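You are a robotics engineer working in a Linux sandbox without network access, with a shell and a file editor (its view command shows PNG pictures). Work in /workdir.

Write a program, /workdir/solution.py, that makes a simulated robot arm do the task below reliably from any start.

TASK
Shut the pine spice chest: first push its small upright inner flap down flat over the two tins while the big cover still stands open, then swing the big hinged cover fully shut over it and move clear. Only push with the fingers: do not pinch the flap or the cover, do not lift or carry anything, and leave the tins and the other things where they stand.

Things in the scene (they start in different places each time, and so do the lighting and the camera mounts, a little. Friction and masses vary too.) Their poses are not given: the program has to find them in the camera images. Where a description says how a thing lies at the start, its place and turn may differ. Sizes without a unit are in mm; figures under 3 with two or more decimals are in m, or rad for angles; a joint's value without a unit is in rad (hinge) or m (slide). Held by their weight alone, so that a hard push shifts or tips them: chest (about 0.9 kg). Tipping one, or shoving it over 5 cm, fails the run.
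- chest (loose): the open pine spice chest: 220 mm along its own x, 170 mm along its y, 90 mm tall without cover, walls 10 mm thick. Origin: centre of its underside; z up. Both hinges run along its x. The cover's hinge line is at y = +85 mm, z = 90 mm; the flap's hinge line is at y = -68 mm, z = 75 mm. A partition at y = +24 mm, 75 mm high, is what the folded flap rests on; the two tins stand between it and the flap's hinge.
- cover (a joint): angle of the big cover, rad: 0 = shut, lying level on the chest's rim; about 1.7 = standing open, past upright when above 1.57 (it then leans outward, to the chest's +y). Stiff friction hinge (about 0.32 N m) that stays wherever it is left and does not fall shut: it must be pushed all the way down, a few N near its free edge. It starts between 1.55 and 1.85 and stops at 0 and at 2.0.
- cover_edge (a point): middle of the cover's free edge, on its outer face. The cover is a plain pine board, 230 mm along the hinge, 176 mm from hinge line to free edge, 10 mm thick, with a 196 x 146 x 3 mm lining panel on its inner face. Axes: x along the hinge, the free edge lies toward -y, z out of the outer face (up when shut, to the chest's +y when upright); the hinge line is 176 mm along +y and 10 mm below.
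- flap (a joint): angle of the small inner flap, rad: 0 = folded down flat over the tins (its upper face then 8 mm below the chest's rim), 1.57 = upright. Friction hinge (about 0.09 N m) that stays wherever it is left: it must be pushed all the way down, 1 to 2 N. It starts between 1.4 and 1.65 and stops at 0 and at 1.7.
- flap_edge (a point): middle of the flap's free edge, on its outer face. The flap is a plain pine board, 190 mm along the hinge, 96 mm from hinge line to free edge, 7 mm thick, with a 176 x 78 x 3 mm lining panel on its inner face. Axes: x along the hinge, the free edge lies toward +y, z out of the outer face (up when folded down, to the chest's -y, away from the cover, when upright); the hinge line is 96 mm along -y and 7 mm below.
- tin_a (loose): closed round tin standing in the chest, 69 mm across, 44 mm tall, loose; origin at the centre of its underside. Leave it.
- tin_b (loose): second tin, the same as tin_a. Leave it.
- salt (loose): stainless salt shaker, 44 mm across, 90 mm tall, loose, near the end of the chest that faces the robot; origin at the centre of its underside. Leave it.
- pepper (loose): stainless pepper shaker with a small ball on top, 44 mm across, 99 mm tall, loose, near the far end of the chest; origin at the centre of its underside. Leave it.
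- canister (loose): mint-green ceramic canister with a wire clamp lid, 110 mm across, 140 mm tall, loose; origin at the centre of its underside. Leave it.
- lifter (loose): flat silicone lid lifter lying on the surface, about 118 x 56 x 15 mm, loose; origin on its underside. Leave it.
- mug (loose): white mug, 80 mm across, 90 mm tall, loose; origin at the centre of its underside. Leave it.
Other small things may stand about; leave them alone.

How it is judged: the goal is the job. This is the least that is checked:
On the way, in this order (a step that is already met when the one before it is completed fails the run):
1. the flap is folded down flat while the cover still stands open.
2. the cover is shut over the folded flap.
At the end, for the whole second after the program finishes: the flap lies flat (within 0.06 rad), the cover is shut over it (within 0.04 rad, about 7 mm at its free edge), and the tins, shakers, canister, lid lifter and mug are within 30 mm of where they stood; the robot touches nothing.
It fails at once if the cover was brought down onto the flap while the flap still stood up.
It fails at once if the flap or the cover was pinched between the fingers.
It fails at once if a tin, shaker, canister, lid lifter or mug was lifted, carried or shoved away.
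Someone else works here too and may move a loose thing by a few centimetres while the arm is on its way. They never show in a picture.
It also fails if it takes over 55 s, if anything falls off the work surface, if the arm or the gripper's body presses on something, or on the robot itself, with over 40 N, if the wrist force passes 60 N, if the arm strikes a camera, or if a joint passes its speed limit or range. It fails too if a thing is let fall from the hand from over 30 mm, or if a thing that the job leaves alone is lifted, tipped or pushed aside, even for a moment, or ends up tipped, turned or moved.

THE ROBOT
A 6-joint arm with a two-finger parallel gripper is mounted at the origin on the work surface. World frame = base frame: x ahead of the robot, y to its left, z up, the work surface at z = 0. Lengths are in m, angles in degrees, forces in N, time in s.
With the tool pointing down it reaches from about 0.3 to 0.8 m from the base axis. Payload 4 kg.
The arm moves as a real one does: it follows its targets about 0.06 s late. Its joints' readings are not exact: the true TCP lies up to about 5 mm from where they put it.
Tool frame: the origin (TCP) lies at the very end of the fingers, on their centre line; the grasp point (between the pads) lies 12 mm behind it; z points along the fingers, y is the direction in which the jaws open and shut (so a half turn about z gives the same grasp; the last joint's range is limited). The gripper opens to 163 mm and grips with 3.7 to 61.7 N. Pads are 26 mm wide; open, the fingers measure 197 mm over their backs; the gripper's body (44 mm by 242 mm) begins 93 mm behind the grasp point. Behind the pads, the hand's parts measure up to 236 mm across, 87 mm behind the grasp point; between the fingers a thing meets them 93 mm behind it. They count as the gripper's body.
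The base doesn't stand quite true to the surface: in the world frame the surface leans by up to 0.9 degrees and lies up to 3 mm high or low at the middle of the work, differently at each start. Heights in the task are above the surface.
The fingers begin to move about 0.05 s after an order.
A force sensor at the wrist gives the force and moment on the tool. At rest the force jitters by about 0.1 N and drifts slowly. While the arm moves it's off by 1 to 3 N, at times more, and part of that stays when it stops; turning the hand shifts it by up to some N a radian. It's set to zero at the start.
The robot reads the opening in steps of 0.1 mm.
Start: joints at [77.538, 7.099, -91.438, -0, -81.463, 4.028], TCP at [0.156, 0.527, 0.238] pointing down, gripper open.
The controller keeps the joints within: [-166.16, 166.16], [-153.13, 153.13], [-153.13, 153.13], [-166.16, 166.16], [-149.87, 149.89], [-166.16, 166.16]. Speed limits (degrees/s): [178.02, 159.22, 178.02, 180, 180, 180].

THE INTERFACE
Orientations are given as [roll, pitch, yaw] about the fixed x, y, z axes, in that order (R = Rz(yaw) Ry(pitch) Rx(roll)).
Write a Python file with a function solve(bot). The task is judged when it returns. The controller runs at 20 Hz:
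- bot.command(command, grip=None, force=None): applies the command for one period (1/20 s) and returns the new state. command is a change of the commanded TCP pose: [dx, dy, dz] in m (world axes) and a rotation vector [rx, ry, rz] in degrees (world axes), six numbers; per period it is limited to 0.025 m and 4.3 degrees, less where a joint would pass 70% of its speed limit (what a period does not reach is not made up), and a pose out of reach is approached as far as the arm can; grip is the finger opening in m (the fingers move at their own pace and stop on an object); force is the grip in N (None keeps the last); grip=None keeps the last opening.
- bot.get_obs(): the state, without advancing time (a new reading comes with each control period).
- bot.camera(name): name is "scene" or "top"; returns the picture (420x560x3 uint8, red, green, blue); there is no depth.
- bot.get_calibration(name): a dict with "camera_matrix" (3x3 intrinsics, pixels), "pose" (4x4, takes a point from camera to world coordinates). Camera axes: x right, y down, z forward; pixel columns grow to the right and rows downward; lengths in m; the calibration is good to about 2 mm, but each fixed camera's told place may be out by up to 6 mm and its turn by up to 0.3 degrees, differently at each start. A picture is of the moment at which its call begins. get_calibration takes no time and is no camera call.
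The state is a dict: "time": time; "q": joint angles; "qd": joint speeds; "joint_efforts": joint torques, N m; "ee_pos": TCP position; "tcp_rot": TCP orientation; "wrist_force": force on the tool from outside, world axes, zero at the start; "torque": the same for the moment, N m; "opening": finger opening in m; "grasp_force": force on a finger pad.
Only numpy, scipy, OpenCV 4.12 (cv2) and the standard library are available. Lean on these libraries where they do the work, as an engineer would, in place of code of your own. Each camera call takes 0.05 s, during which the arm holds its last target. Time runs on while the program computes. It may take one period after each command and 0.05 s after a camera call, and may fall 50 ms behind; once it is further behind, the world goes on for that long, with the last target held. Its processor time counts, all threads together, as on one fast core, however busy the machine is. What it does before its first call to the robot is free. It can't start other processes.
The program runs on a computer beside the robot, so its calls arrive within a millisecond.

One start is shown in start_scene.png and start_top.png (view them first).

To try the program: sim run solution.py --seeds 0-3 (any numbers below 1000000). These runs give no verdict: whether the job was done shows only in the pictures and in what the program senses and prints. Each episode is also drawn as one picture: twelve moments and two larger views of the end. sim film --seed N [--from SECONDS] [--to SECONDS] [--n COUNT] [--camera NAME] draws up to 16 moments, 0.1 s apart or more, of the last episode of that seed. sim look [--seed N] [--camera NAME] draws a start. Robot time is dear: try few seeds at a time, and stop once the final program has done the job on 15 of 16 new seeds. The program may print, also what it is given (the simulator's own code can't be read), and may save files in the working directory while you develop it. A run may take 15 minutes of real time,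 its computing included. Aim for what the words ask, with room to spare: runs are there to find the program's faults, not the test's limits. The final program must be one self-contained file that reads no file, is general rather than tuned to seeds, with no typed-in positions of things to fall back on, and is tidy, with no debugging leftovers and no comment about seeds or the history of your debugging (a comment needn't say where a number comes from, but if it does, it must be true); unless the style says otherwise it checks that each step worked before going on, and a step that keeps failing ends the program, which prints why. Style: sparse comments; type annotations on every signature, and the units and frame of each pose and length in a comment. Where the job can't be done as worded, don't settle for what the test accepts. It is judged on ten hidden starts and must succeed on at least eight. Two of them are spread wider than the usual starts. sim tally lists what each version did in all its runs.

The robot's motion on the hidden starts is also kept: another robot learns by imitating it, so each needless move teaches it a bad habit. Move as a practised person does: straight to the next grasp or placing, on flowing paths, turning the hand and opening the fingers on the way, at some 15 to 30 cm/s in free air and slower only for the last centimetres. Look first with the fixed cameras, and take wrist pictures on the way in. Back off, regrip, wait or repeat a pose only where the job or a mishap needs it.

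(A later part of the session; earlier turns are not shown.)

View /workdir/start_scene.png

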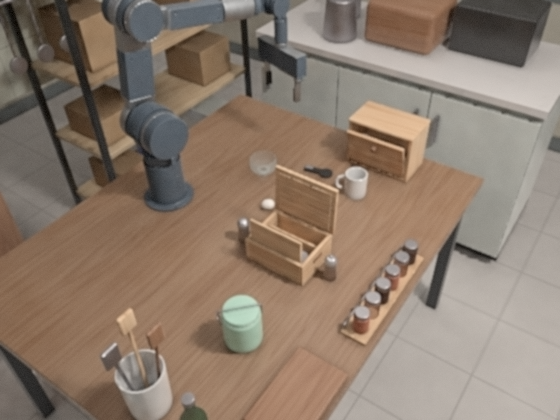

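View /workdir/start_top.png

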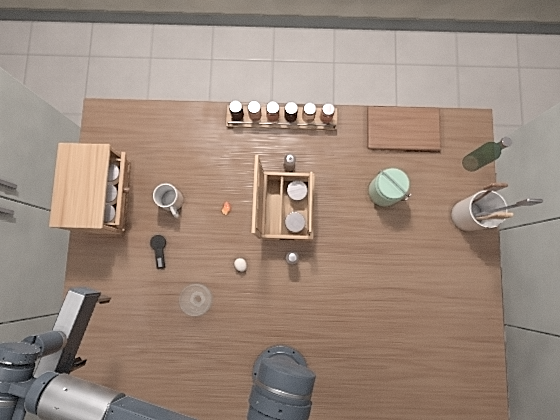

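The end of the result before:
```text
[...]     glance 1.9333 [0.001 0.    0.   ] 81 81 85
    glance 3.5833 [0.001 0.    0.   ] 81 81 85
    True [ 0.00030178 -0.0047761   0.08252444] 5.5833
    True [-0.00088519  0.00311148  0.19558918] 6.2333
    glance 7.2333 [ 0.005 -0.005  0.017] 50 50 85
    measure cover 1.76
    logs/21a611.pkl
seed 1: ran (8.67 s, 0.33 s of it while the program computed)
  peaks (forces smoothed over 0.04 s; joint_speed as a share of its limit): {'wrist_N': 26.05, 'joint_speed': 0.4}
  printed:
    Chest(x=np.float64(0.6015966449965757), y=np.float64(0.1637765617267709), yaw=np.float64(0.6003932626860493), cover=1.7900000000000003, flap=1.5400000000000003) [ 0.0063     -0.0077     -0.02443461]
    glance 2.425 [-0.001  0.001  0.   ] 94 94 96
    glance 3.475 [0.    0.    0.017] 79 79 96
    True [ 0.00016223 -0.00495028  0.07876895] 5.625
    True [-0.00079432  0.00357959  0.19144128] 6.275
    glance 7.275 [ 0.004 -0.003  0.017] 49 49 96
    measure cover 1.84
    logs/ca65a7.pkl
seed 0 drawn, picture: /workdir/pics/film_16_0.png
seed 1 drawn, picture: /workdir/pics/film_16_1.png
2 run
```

```bash
cd /workdir; cat > show.py <<'E'
import pickle,sys,numpy as np
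np.set_printoptions(precision=3,suppress=True,linewidth=200)
log,pics=pickle.load(open(f'logs/{sys.argv[1]}.pkl','rb'))
a,b=(float(sys.argv[2]),float(sys.argv[3])) if len(sys.argv)>2 else (0,99)
for i,(c,s) in enumerate(log):
    if a<=s['time']<=b:
        v=np.linalg.norm(s['ee_pos']-log[i-1][1]['ee_pos'])/(s['time']-log[i-1][1]['time']) if i else 0
        print('%.2f'%s['time'],s['ee_pos'],'v %.2f'%v,np.round(s['wrist_force'],1),'%.3f'%s['opening'],np.round(s['q']))
E
python3 show.py 21a611 0 6.5; sim film --seed 0 --from 3 --to 6 --n 12
```

View /workdir/pics/film_16_0.png

```text
0.48 [0.156 0.527 0.239] v 0.00 [-0.  -0.1 -0.9] 0.163 [ 78.   7. -91.   0. -81.   4.]
0.53 [0.157 0.527 0.24 ] v 0.03 [-0.6  1.4 -1.8] 0.159 [ 77.   7. -91.   0. -81.   6.]
0.58 [0.158 0.525 0.242] v 0.06 [-1.9  0.8 -0.9] 0.151 [ 77.   7. -92.   0. -81.   7.]
0.63 [0.16  0.522 0.243] v 0.08 [-0.6  1.6 -0.7] 0.142 [ 77.   6. -92.   0. -82.   9.]
0.68 [0.162 0.518 0.245] v 0.11 [-2.1  1.5  0.2] 0.132 [ 77.   5. -93.   0. -82.  10.]
0.73 [0.166 0.511 0.246] v 0.15 [-1.6  0.  -0.4] 0.123 [ 76.   5. -93.   0. -82.  11.]
0.78 [0.17  0.502 0.248] v 0.21 [-1.8  0.8  0. ] 0.113 [ 75.   3. -94.   0. -82.  12.]
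0.83 [0.176 0.491 0.251] v 0.25 [-1.8 -0.5 -0.1] 0.103 [ 75.   2. -95.   0. -82.  12.]
0.88 [0.182 0.479 0.254] v 0.28 [-0.9 -0.9 -1.2] 0.093 [ 74.   0. -97.   0. -83.  11.]
0.93 [0.188 0.466 0.258] v 0.29 [ 0.2 -0.7 -2. ] 0.083 [ 72.  -1. -98.   0. -83.  11.]
0.98 [0.194 0.453 0.262] v 0.29 [-0.8 -1.2 -1.5] 0.073 [ 71.  -3. -99.   0. -83.  10.]
1.03 [0.201 0.441 0.265] v 0.29 [0.9 0.9 1.4] 0.063 [  70.   -4. -100.    0.  -84.    9.]
1.08 [0.207 0.429 0.269] v 0.28 [0.3 1.6 0.8] 0.054 [  69.   -6. -101.    0.  -84.    8.]
1.13 [0.213 0.417 0.271] v 0.28 [ 1.4  0.9 -0.3] 0.044 [  68.   -7. -102.    0.  -85.    7.]
1.18 [0.219 0.404 0.274] v 0.28 [ 1.1 -0.8  0.1] 0.034 [  66.   -8. -103.    0.  -85.    6.]
1.23 [0.226 0.392 0.277] v 0.28 [ 0.6  0.6 -0.3] 0.024 [  65.  -10. -104.    0.  -86.    5.]
1.28 [0.232 0.38  0.279] v 0.28 [-1.   0.1  0.4] 0.014 [  64.  -11. -104.    0.  -86.    3.]
1.33 [0.238 0.367 0.282] v 0.28 [-1.3  0.4 -0.6] 0.006 [  62.  -12. -105.    0.  -86.    2.]
1.38 [0.244 0.355 0.284] v 0.28 [1.4 2.  0.3] 0.002 [  61.  -13. -106.    0.  -87.    0.]
1.43 [0.25  0.343 0.286] v 0.28 [ 1.2 -1.4 -0.6] 0.001 [  59.  -14. -107.    0.  -87.   -1.]
1.48 [0.257 0.33  0.288] v 0.28 [1.2 0.6 0.9] 0.000 [  57.  -15. -107.    0.  -88.   -3.]
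1.53 [0.263 0.318 0.29 ] v 0.28 [-0.5  1.  -0.7] 0.000 [  56.  -16. -108.    0.  -88.   -5.]
1.58 [0.269 0.305 0.292] v 0.28 [0.3 1.1 0.6] 0.000 [  54.  -17. -108.    0.  -89.   -6.]
1.63 [0.275 0.293 0.294] v 0.28 [ 0.9 -0.   1.7] 0.000 [  52.  -18. -109.    0.  -89.   -8.]
1.68 [0.282 0.28  0.296] v 0.28 [ 0.1 -0.2 -0.4] 0.000 [  50.  -19. -109.    0.  -89.  -10.]
1.73 [0.288 0.268 0.297] v 0.28 [1.8 1.1 0. ] 0.000 [  49.  -20. -109.    0.  -90.  -12.]
1.78 [0.294 0.255 0.299] v 0.28 [-1.9  0.9 -0.8] 0.000 [  47.  -20. -110.    0.  -90.  -14.]
1.83 [0.3   0.243 0.3  ] v 0.28 [0.6 0.3 0. ] 0.000 [  45.  -21. -110.    0.  -90.  -16.]
1.88 [0.307 0.23  0.302] v 0.29 [ 0.6  1.1 -0.6] 0.000 [  43.  -21. -110.    0.  -91.  -18.]
1.98 [0.319 0.206 0.304] v 0.27 [-0.5  1.1  0.2] 0.000 [  39.  -22. -110.    0.  -91.  -21.]
2.03 [0.325 0.194 0.305] v 0.26 [2.  1.4 0.3] 0.000 [  37.  -22. -110.    0.  -91.  -24.]
2.08 [0.331 0.18  0.306] v 0.30 [ 0.4 -0.4  0.2] 0.000 [  34.  -22. -110.    0.  -91.  -26.]
2.13 [0.338 0.167 0.306] v 0.30 [-0.   0.   1.3] 0.000 [  32.  -22. -110.    0.  -91.  -28.]
2.18 [0.343 0.154 0.306] v 0.29 [-0.8  0.3 -0.6] 0.000 [  30.  -22. -110.    0.  -91.  -30.]
2.23 [0.349 0.141 0.306] v 0.28 [0.4 0.6 0.5] 0.000 [  28.  -22. -110.    0.  -91.  -32.]
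2.28 [0.355 0.128 0.306] v 0.28 [1.8 1.4 0.7] 0.000 [  26.  -22. -110.    0.  -91.  -34.]
2.33 [0.361 0.116 0.307] v 0.28 [1.1 2.  0.3] 0.000 [  24.  -22. -110.    0.  -91.  -37.]
2.38 [0.366 0.103 0.307] v 0.28 [-0.3 -1.1 -1. ] 0.000 [  21.  -21. -110.    0.  -91.  -39.]
2.43 [0.372 0.09  0.307] v 0.28 [ 1.1  0.3 -1.5] 0.000 [  19.  -21. -109.    0.  -91.  -41.]
2.48 [0.378 0.078 0.307] v 0.28 [-0.2 -0.4 -0.4] 0.000 [  17.  -20. -109.    0.  -91.  -43.]
2.53 [0.384 0.065 0.307] v 0.28 [-2.7 -0.5  0.5] 0.000 [  15.  -20. -109.    0.  -91.  -45.]
2.58 [0.391 0.052 0.307] v 0.28 [-0.  -0.2  0.4] 0.000 [  13.  -19. -108.    0.  -91.  -47.]
2.63 [0.397 0.04  0.306] v 0.28 [ 0.5 -0.5 -0. ] 0.000 [  11.  -18. -107.    0.  -91.  -49.]
2.68 [0.403 0.027 0.305] v 0.28 [ 0.3  0.1 -1.2] 0.000 [   9.  -18. -107.    0.  -90.  -51.]
2.73 [0.409 0.015 0.304] v 0.28 [ 1.8  1.2 -2.1] 0.000 [   8.  -17. -106.    0.  -90.  -53.]
2.78 [0.415 0.003 0.303] v 0.28 [ 2.6  0.  -2.2] 0.000 [   6.  -16. -106.    0.  -90.  -54.]
2.83 [ 0.421 -0.01   0.302] v 0.28 [1.  1.2 0.1] 0.000 [   4.  -15. -105.    0.  -89.  -56.]
2.88 [ 0.427 -0.022  0.3  ] v 0.27 [ 0.8 -1.8  0.4] 0.000 [   2.  -14. -104.    0.  -89.  -58.]
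2.93 [ 0.433 -0.034  0.298] v 0.27 [0.8 0.7 0.4] 0.000 [   1.  -12. -104.    0.  -89.  -59.]
2.98 [ 0.439 -0.045  0.295] v 0.27 [ 0.7 -1.8  0.8] 0.000 [  -1.  -11. -103.    0.  -88.  -61.]
3.03 [ 0.445 -0.057  0.292] v 0.27 [ 1.3 -1.4  2.6] 0.000 [  -2.  -10. -102.    0.  -88.  -62.]
3.08 [ 0.451 -0.068  0.289] v 0.26 [1.7 1.7 1.4] 0.000 [  -4.   -9. -102.    0.  -87.  -64.]
3.13 [ 0.456 -0.079  0.284] v 0.26 [ 0.4 -0.2  0.3] 0.000 [  -5.   -8. -101.    0.  -86.  -65.]
3.18 [ 0.462 -0.089  0.279] v 0.25 [ 0.5 -1.2 -0.4] 0.000 [  -6.   -6. -100.    0.  -86.  -66.]
3.23 [ 0.467 -0.099  0.273] v 0.25 [ 1.6 -1.5 -0.3] 0.000 [  -7.   -5. -100.    0.  -85.  -67.]
3.28 [ 0.472 -0.107  0.266] v 0.24 [ 1.8 -1.5  0.1] 0.000 [  -8.   -4. -100.    0.  -84.  -68.]
3.33 [ 0.475 -0.113  0.258] v 0.22 [ 1.2 -1.8 -1.7] 0.000 [  -9.   -3. -100.    0.  -83.  -69.]
3.38 [ 0.479 -0.118  0.25 ] v 0.19 [ 0.6 -1.3 -0.9] 0.000 [  -9.   -2. -100.    0.  -82.  -69.]
3.43 [ 0.481 -0.12   0.242] v 0.17 [ 0.8 -0.7  1.6] 0.000 [ -10.   -2. -100.    0.  -81.  -69.]
3.48 [ 0.482 -0.121  0.233] v 0.18 [ 1.2  1.3 -0.4] 0.000 [ -10.   -2. -101.    0.  -80.  -69.]
3.53 [ 0.483 -0.121  0.223] v 0.20 [ 1.6 -0.4 -1. ] 0.000 [ -10.   -1. -102.    0.  -79.  -69.]
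3.63 [ 0.48  -0.119  0.205] v 0.19 [-1.7 -0.4 -1.8] 0.000 [  -9.   -1. -103.    0.  -77.  -69.]
3.68 [ 0.482 -0.119  0.197] v 0.15 [ 0.7 -0.6  0.6] 0.000 [  -9.   -0. -104.    0.  -76.  -69.]
3.73 [ 0.483 -0.118  0.189] v 0.16 [ 0.8 -0.4  0. ] 0.000 [  -9.   -0. -105.    0.  -75.  -69.]
3.78 [ 0.484 -0.116  0.182] v 0.16 [ 0.7 -0.9  0.8] 0.000 [  -9.    0. -105.    0.  -74.  -69.]
3.83 [ 0.484 -0.115  0.174] v 0.15 [ 1.4 -0.7  0.4] 0.000 [  -9.    1. -105.    0.  -73.  -69.]
3.88 [ 0.485 -0.113  0.167] v 0.15 [ 1.4 -0.5 -0.6] 0.000 [  -9.    1. -106.    0.  -73.  -69.]
3.93 [ 0.486 -0.111  0.161] v 0.14 [-0.3  0.2 -1.6] 0.000 [  -8.    2. -106.    0.  -72.  -68.]
3.98 [ 0.487 -0.108  0.155] v 0.12 [-0.3 -0.2 -0.1] 0.000 [  -8.    2. -106.    0.  -72.  -68.]
4.03 [ 0.488 -0.105  0.152] v 0.10 [-0.1  0.  -0.2] 0.000 [  -8.    2. -106.    0.  -71.  -68.]
4.08 [ 0.488 -0.102  0.15 ] v 0.09 [ 0.6 -1.4 -0.8] 0.000 [  -7.    3. -106.    0.  -71.  -67.]
4.13 [ 0.49  -0.098  0.149] v 0.08 [ 0.3 -2.4 -0.9] 0.000 [  -7.    3. -106.    0.  -71.  -67.]
4.18 [ 0.492 -0.094  0.149] v 0.09 [ 0.7 -1.6 -0.4] 0.000 [  -6.    3. -106.    0.  -71.  -66.]
4.23 [ 0.495 -0.09   0.15 ] v 0.10 [-1.4 -1.6 -0.4] 0.000 [  -6.    3. -106.    0.  -71.  -66.]
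4.28 [ 0.498 -0.086  0.151] v 0.10 [-1.  -1.4 -0.8] 0.000 [  -5.    4. -105.    0.  -71.  -65.]
4.33 [ 0.501 -0.081  0.151] v 0.12 [-1.5 -1.8 -0.8] 0.000 [  -5.    4. -105.    0.  -71.  -65.]
4.38 [ 0.505 -0.075  0.151] v 0.14 [-2.9 -0.5 -0.6] 0.000 [  -4.    4. -105.    0.  -71.  -64.]
4.43 [ 0.509 -0.068  0.15 ] v 0.15 [-2.1 -1.  -0. ] 0.000 [  -3.    5. -104.    0.  -71.  -63.]
4.48 [ 0.513 -0.062  0.147] v 0.16 [-1.3 -0.1 -0.6] 0.000 [  -3.    5. -104.    0.  -71.  -63.]
4.53 [ 0.516 -0.056  0.144] v 0.16 [-0.5  0.8 -0.1] 0.000 [  -2.    6. -104.    0.  -70.  -62.]
4.58 [ 0.52 -0.05  0.14] v 0.16 [-0.5 -0.4  0.8] 0.000 [  -1.    7. -103.    0.  -70.  -61.]
4.63 [ 0.523 -0.045  0.135] v 0.15 [0.1 0.2 0.6] 0.000 [  -1.    7. -103.    0.  -69.  -61.]
4.68 [ 0.525 -0.04   0.13 ] v 0.15 [-1.6 -2.2  1.7] 0.000 [  -0.    8. -103.    0.  -69.  -60.]
4.73 [ 0.528 -0.035  0.124] v 0.15 [ 0.1 -1.1  1.6] 0.000 [   0.    9. -103.    0.  -68.  -60.]
4.78 [ 0.53  -0.031  0.118] v 0.15 [-1.2 -1.1  0.4] 0.000 [   1.    9. -103.    0.  -68.  -59.]
4.83 [ 0.532 -0.028  0.112] v 0.15 [-0.4 -0.6 -0.1] 0.000 [   1.   10. -103.    0.  -67.  -59.]
4.88 [ 0.534 -0.025  0.106] v 0.14 [ 0.3 -1.1  0.8] 0.000 [   1.   11. -103.    0.  -66.  -59.]
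4.93 [ 0.536 -0.023  0.101] v 0.11 [0.8 0.9 0.2] 0.000 [   2.   11. -103.    0.  -66.  -58.]
4.98 [ 0.537 -0.022  0.098] v 0.08 [ 0.8 -0.1  0.3] 0.000 [   2.   11. -103.    0.  -65.  -58.]
5.03 [ 0.537 -0.022  0.096] v 0.05 [ 0.4 -0.  -0.2] 0.000 [   2.   12. -103.    0.  -65.  -58.]
5.08 [ 0.537 -0.022  0.095] v 0.02 [ 0.  -0.2 -0.2] 0.000 [   2.   12. -103.    0.  -65.  -58.]
5.13 [ 0.537 -0.021  0.094] v 0.01 [-0.6 -0.7 -0.2] 0.000 [   2.   12. -103.    0.  -65.  -58.]
5.18 [ 0.538 -0.021  0.093] v 0.01 [-0.  -1.2  0.2] 0.000 [   2.   12. -103.    0.  -65.  -58.]
5.23 [ 0.538 -0.021  0.092] v 0.02 [ 0.3 -1.1  0.7] 0.000 [   2.   12. -103.    0.  -65.  -58.]
5.28 [ 0.538 -0.021  0.091] v 0.02 [ 0.8 -1.1  0.3] 0.000 [   2.   12. -103.    0.  -64.  -58.]
5.33 [ 0.538 -0.02   0.09 ] v 0.03 [ 1.  -0.6  0.2] 0.000 [   2.   12. -103.    0.  -64.  -58.]
5.38 [ 0.538 -0.02   0.088] v 0.03 [1.2 0.3 0.7] 0.000 [   2.   12. -103.    0.  -64.  -58.]
5.43 [ 0.538 -0.02   0.087] v 0.03 [ 1.1 -0.   0.4] 0.000 [   2.   12. -103.    0.  -64.  -58.]
5.48 [ 0.537 -0.02   0.085] v 0.03 [ 0.9 -0.3  0.6] 0.000 [   2.   12. -104.    0.  -64.  -58.]
5.53 [ 0.537 -0.02   0.084] v 0.03 [ 1.3 -0.1  0.7] 0.000 [   2.   13. -104.    0.  -64.  -58.]
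5.58 [ 0.537 -0.02   0.083] v 0.02 [-3.   0.9 20.8] 0.000 [   2.   13. -104.    0.  -64.  -58.]
5.63 [ 0.537 -0.02   0.082] v 0.00 [-3.5  0.7 32. ] 0.000 [   2.   13. -104.   -0.  -64.  -58.]
5.68 [ 0.537 -0.02   0.083] v 0.01 [ 3.2 -0.1 11.7] 0.000 [   2.   13. -104.    0.  -64.  -58.]
5.73 [ 0.536 -0.02   0.084] v 0.03 [ 1.7 -0.7  0.7] 0.000 [   2.   13. -104.    0.  -64.  -58.]
5.78 [ 0.534 -0.02   0.085] v 0.06 [ 0.7 -1.3 -0.7] 0.000 [   2.   12. -104.    0.  -64.  -58.]
5.83 [ 0.533 -0.02   0.09 ] v 0.10 [ 0.7 -1.2 -2.1] 0.000 [   2.   12. -103.    0.  -65.  -58.]
5.88 [ 0.532 -0.02   0.098] v 0.16 [ 0.4 -1.7  0.1] 0.000 [   2.   11. -103.    0.  -66.  -58.]
5.93 [ 0.533 -0.02   0.109] v 0.22 [2.4 0.3 0.5] 0.000 [   2.   11. -102.    0.  -67.  -58.]
5.98 [ 0.534 -0.019  0.123] v 0.27 [1.9 0.3 0.4] 0.000 [   2.   10. -102.    0.  -69.  -58.]
6.03 [ 0.535 -0.018  0.137] v 0.29 [ 1.  -0.4  0.3] 0.000 [   2.    9. -101.    0.  -70.  -58.]
6.08 [ 0.536 -0.017  0.152] v 0.30 [ 0.7  1.  -0.4] 0.000 [   2.    8. -100.    0.  -72.  -58.]
6.13 [ 0.538 -0.016  0.167] v 0.30 [-0.7 -0.6  0.3] 0.000 [  2.   8. -99.   0. -73. -58.]
6.18 [ 0.539 -0.015  0.182] v 0.29 [-0.2 -0.6  1.8] 0.000 [  3.   7. -98.   0. -75. -57.]
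6.23 [ 0.54  -0.013  0.196] v 0.28 [-1.1 -1.2  0.5] 0.000 [  3.   7. -96.   0. -77. -57.]
6.28 [ 0.542 -0.01   0.209] v 0.27 [-1.9 -0.2  2.9] 0.000 [  3.   7. -95.   0. -78. -57.]
6.33 [ 0.545 -0.009  0.217] v 0.18 [ 0.3 -0.6  3.5] 0.000 [  3.   7. -94.   0. -79. -57.]
6.38 [ 0.546 -0.009  0.219] v 0.05 [ 1.5 -0.4  0.7] 0.000 [  3.   7. -94.   0. -79. -57.]
6.43 [ 0.543 -0.009  0.22 ] v 0.06 [-0.1 -0.3 -1.5] 0.000 [  3.   6. -94.   0. -79. -57.]
6.48 [ 0.54  -0.009  0.223] v 0.09 [-0.8 -0.8 -2. ] 0.000 [  3.   6. -94.   0. -80. -57.]
picture: /workdir/pics/part_0_0.png
```

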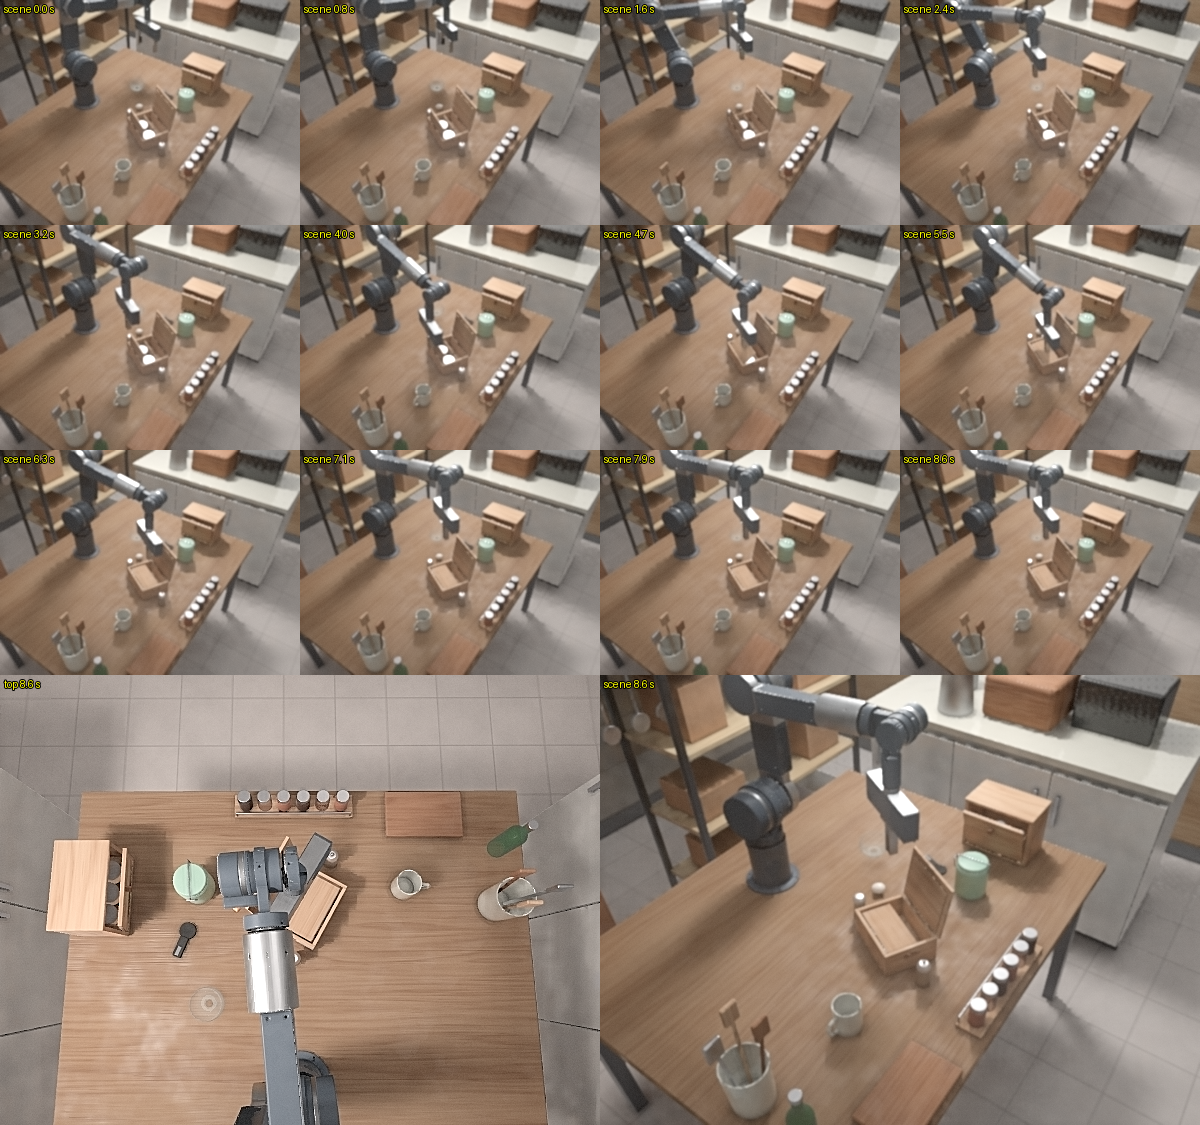

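View /workdir/pics/part_0_0.png

```bash
cd /workdir; python3 - <<'E'
import pickle,glob,numpy as np
from scipy.optimize import least_squares
S=[s for f in glob.glob('logs/*.pkl') for c,s in pickle.load(open(f,'rb'))[0]]
q=np.radians([s['q'] for s in S]);p=np.array([s['ee_pos'] for s in S]);r=np.hypot(p[:,0],p[:,1])
def f(x):
    a,b,h,o,e,w=x; t=q[:,1]-q[:,2]; u=t-q[:,4]
    return np.r_[o+a*np.sin(q[:,1])+b*np.sin(t)+e*np.cos(t)-r, h+a*np.cos(q[:,1])+b*np.cos(t)-e*np.sin(t)-p[:,2]]
R=least_squares(f,[.4,.4,0,0,0,0]);print(R.x,np.abs(R.fun).max())
a,b,h,o,e,w=R.x
for z in(.1,.25,.305): print(z,o+np.sqrt((a+np.hypot(b,e))**2-(z-h)**2))
E
python3 show.py ca65a7 3.8 5.9
```

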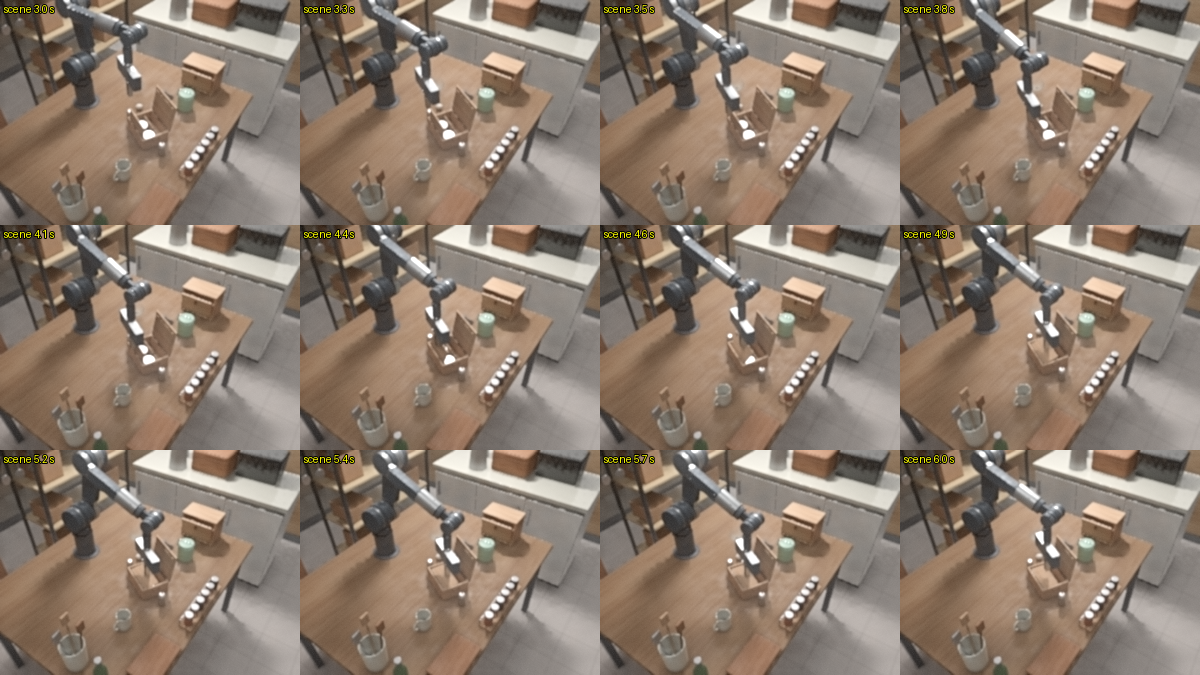

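```text
[ 0.35870284  0.51032584 -0.0389923   0.00224906  0.0028636   0.        ] 0.005378019128089884
0.1 0.8600986664837443
0.25 0.8218271578712697
0.305 0.8003055153917792
3.83 [0.663 0.073 0.159] v 0.14 [ 1.3  1.1 -1.1] 0.000 [  10.   28.  -75.    0.  -77. -115.]
3.88 [0.661 0.076 0.154] v 0.12 [ 0.6  1.9 -1.3] 0.000 [  10.   28.  -76.    0.  -76. -114.]
3.92 [0.659 0.079 0.149] v 0.11 [-0.3  1.4 -2.5] 0.000 [  10.   28.  -76.    0.  -76. -114.]
3.98 [0.656 0.082 0.148] v 0.09 [-0.3  1.8 -2.4] 0.000 [  10.   28.  -77.    0.  -76. -114.]
4.03 [0.654 0.086 0.148] v 0.09 [-0.5  1.9 -1. ] 0.000 [  11.   27.  -77.    0.  -76. -114.]
4.08 [0.652 0.09  0.149] v 0.09 [ 0.7  2.2 -0.4] 0.000 [  11.   27.  -77.    0.  -76. -113.]
4.12 [0.65  0.094 0.151] v 0.09 [ 1.2 -0.2 -0.8] 0.000 [  12.   27.  -78.    0.  -76. -113.]
4.17 [0.647 0.098 0.152] v 0.10 [ 1.7 -0.3 -0.5] 0.000 [  12.   26.  -78.    0.  -75. -112.]
4.22 [0.644 0.103 0.152] v 0.12 [ 2.  -1.1 -1.3] 0.000 [  12.   26.  -79.    0.  -75. -112.]
4.28 [0.64  0.109 0.151] v 0.14 [ 2.7 -0.1 -0.5] 0.000 [  13.   25.  -80.    0.  -75. -111.]
4.33 [0.636 0.115 0.149] v 0.16 [ 2.1 -0.1 -0.3] 0.000 [  14.   25.  -80.    0.  -75. -111.]
4.38 [0.632 0.121 0.147] v 0.16 [2.7 0.1 1.5] 0.000 [  14.   25.  -81.    0.  -74. -110.]
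4.42 [0.627 0.127 0.144] v 0.16 [ 1.9 -0.8  1.2] 0.000 [  15.   24.  -82.    0.  -74. -110.]
4.47 [0.624 0.132 0.14 ] v 0.15 [1.7 0.7 0.8] 0.000 [  15.   24.  -83.    0.  -73. -109.]
4.53 [0.62  0.137 0.135] v 0.15 [3.  1.4 1.8] 0.000 [  16.   24.  -83.    0.  -73. -108.]
4.58 [0.617 0.142 0.13 ] v 0.15 [1.5 0.7 2.9] 0.000 [  16.   24.  -84.    0.  -72. -108.]
4.62 [0.614 0.146 0.124] v 0.15 [2.  1.  1.5] 0.000 [  17.   24.  -85.    0.  -71. -108.]
4.67 [0.612 0.15  0.119] v 0.14 [ 0.7 -0.8  0.5] 0.000 [  17.   24.  -85.    0.  -71. -107.]
4.72 [0.61  0.153 0.113] v 0.14 [0.4 0.7 2.3] 0.000 [  18.   24.  -86.    0.  -70. -107.]
4.78 [0.608 0.155 0.107] v 0.13 [0.4 1.8 1.6] 0.000 [  18.   24.  -86.    0.  -69. -107.]
4.83 [0.606 0.157 0.102] v 0.12 [1.  3.2 0.1] 0.000 [  18.   24.  -87.    0.  -69. -106.]
4.88 [0.605 0.158 0.097] v 0.09 [1.4 2.5 0.8] 0.000 [  18.   25.  -87.    0.  -69. -106.]
4.92 [0.605 0.158 0.095] v 0.05 [ 0.1  2.3 -0.1] 0.000 [  18.   25.  -87.    0.  -68. -106.]
4.97 [0.605 0.158 0.093] v 0.03 [0.  1.2 0.9] 0.000 [  18.   25.  -87.    0.  -68. -106.]
5.03 [0.605 0.158 0.093] v 0.02 [0.2 1.  0.8] 0.000 [  18.   25.  -87.    0.  -68. -106.]
5.08 [0.605 0.159 0.092] v 0.01 [0.1 1.3 0.8] 0.000 [  18.   25.  -87.    0.  -68. -106.]
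5.12 [0.605 0.159 0.091] v 0.02 [0.8 0.8 1.2] 0.000 [  18.   25.  -87.    0.  -68. -106.]
5.17 [0.605 0.159 0.09 ] v 0.02 [0.5 0.7 1. ] 0.000 [  18.   25.  -87.    0.  -68. -106.]
5.22 [0.605 0.159 0.089] v 0.03 [0.9 1.8 1. ] 0.000 [  18.   25.  -87.    0.  -68. -106.]
5.28 [0.605 0.16  0.088] v 0.03 [1.  1.6 0.7] 0.000 [  18.   25.  -87.    0.  -67. -106.]
5.33 [0.605 0.16  0.086] v 0.03 [-0.   2.1  1.4] 0.000 [  18.   25.  -88.    0.  -67. -106.]
5.38 [0.605 0.16  0.085] v 0.03 [0.3 2.1 0.1] 0.000 [  18.   25.  -88.    0.  -67. -106.]
5.42 [0.605 0.16  0.083] v 0.03 [0.5 2.  0.3] 0.000 [  18.   25.  -88.    0.  -67. -106.]
5.47 [0.605 0.16  0.082] v 0.03 [0.4 2.2 0.8] 0.000 [  18.   25.  -88.    0.  -67. -106.]
5.53 [0.605 0.16  0.081] v 0.03 [1.  2.2 1.3] 0.000 [  18.   25.  -88.    0.  -67. -106.]
5.58 [0.605 0.16  0.079] v 0.03 [1.  2.4 0.8] 0.000 [  18.   26.  -88.    0.  -67. -106.]
5.62 [0.605 0.16  0.079] v 0.01 [-3.6  3.4 25.5] 0.000 [  18.   26.  -88.    0.  -67. -106.]
5.67 [0.605 0.16  0.079] v 0.00 [-3.4  1.6 28.4] 0.000 [  18.   26.  -88.   -0.  -67. -106.]
5.72 [0.604 0.16  0.079] v 0.00 [ 0.2  1.6 15.6] 0.000 [  18.   26.  -88.   -0.  -67. -106.]
5.78 [0.604 0.16  0.08 ] v 0.02 [ 0.8  2.3 -1. ] 0.000 [  18.   26.  -88.    0.  -67. -106.]
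5.83 [0.602 0.159 0.081] v 0.05 [ 0.3  1.6 -1.7] 0.000 [  18.   25.  -88.    0.  -67. -106.]
5.88 [0.6   0.158 0.086] v 0.09 [ 0.3  1.5 -1.9] 0.000 [  18.   25.  -88.    0.  -68. -106.]
```

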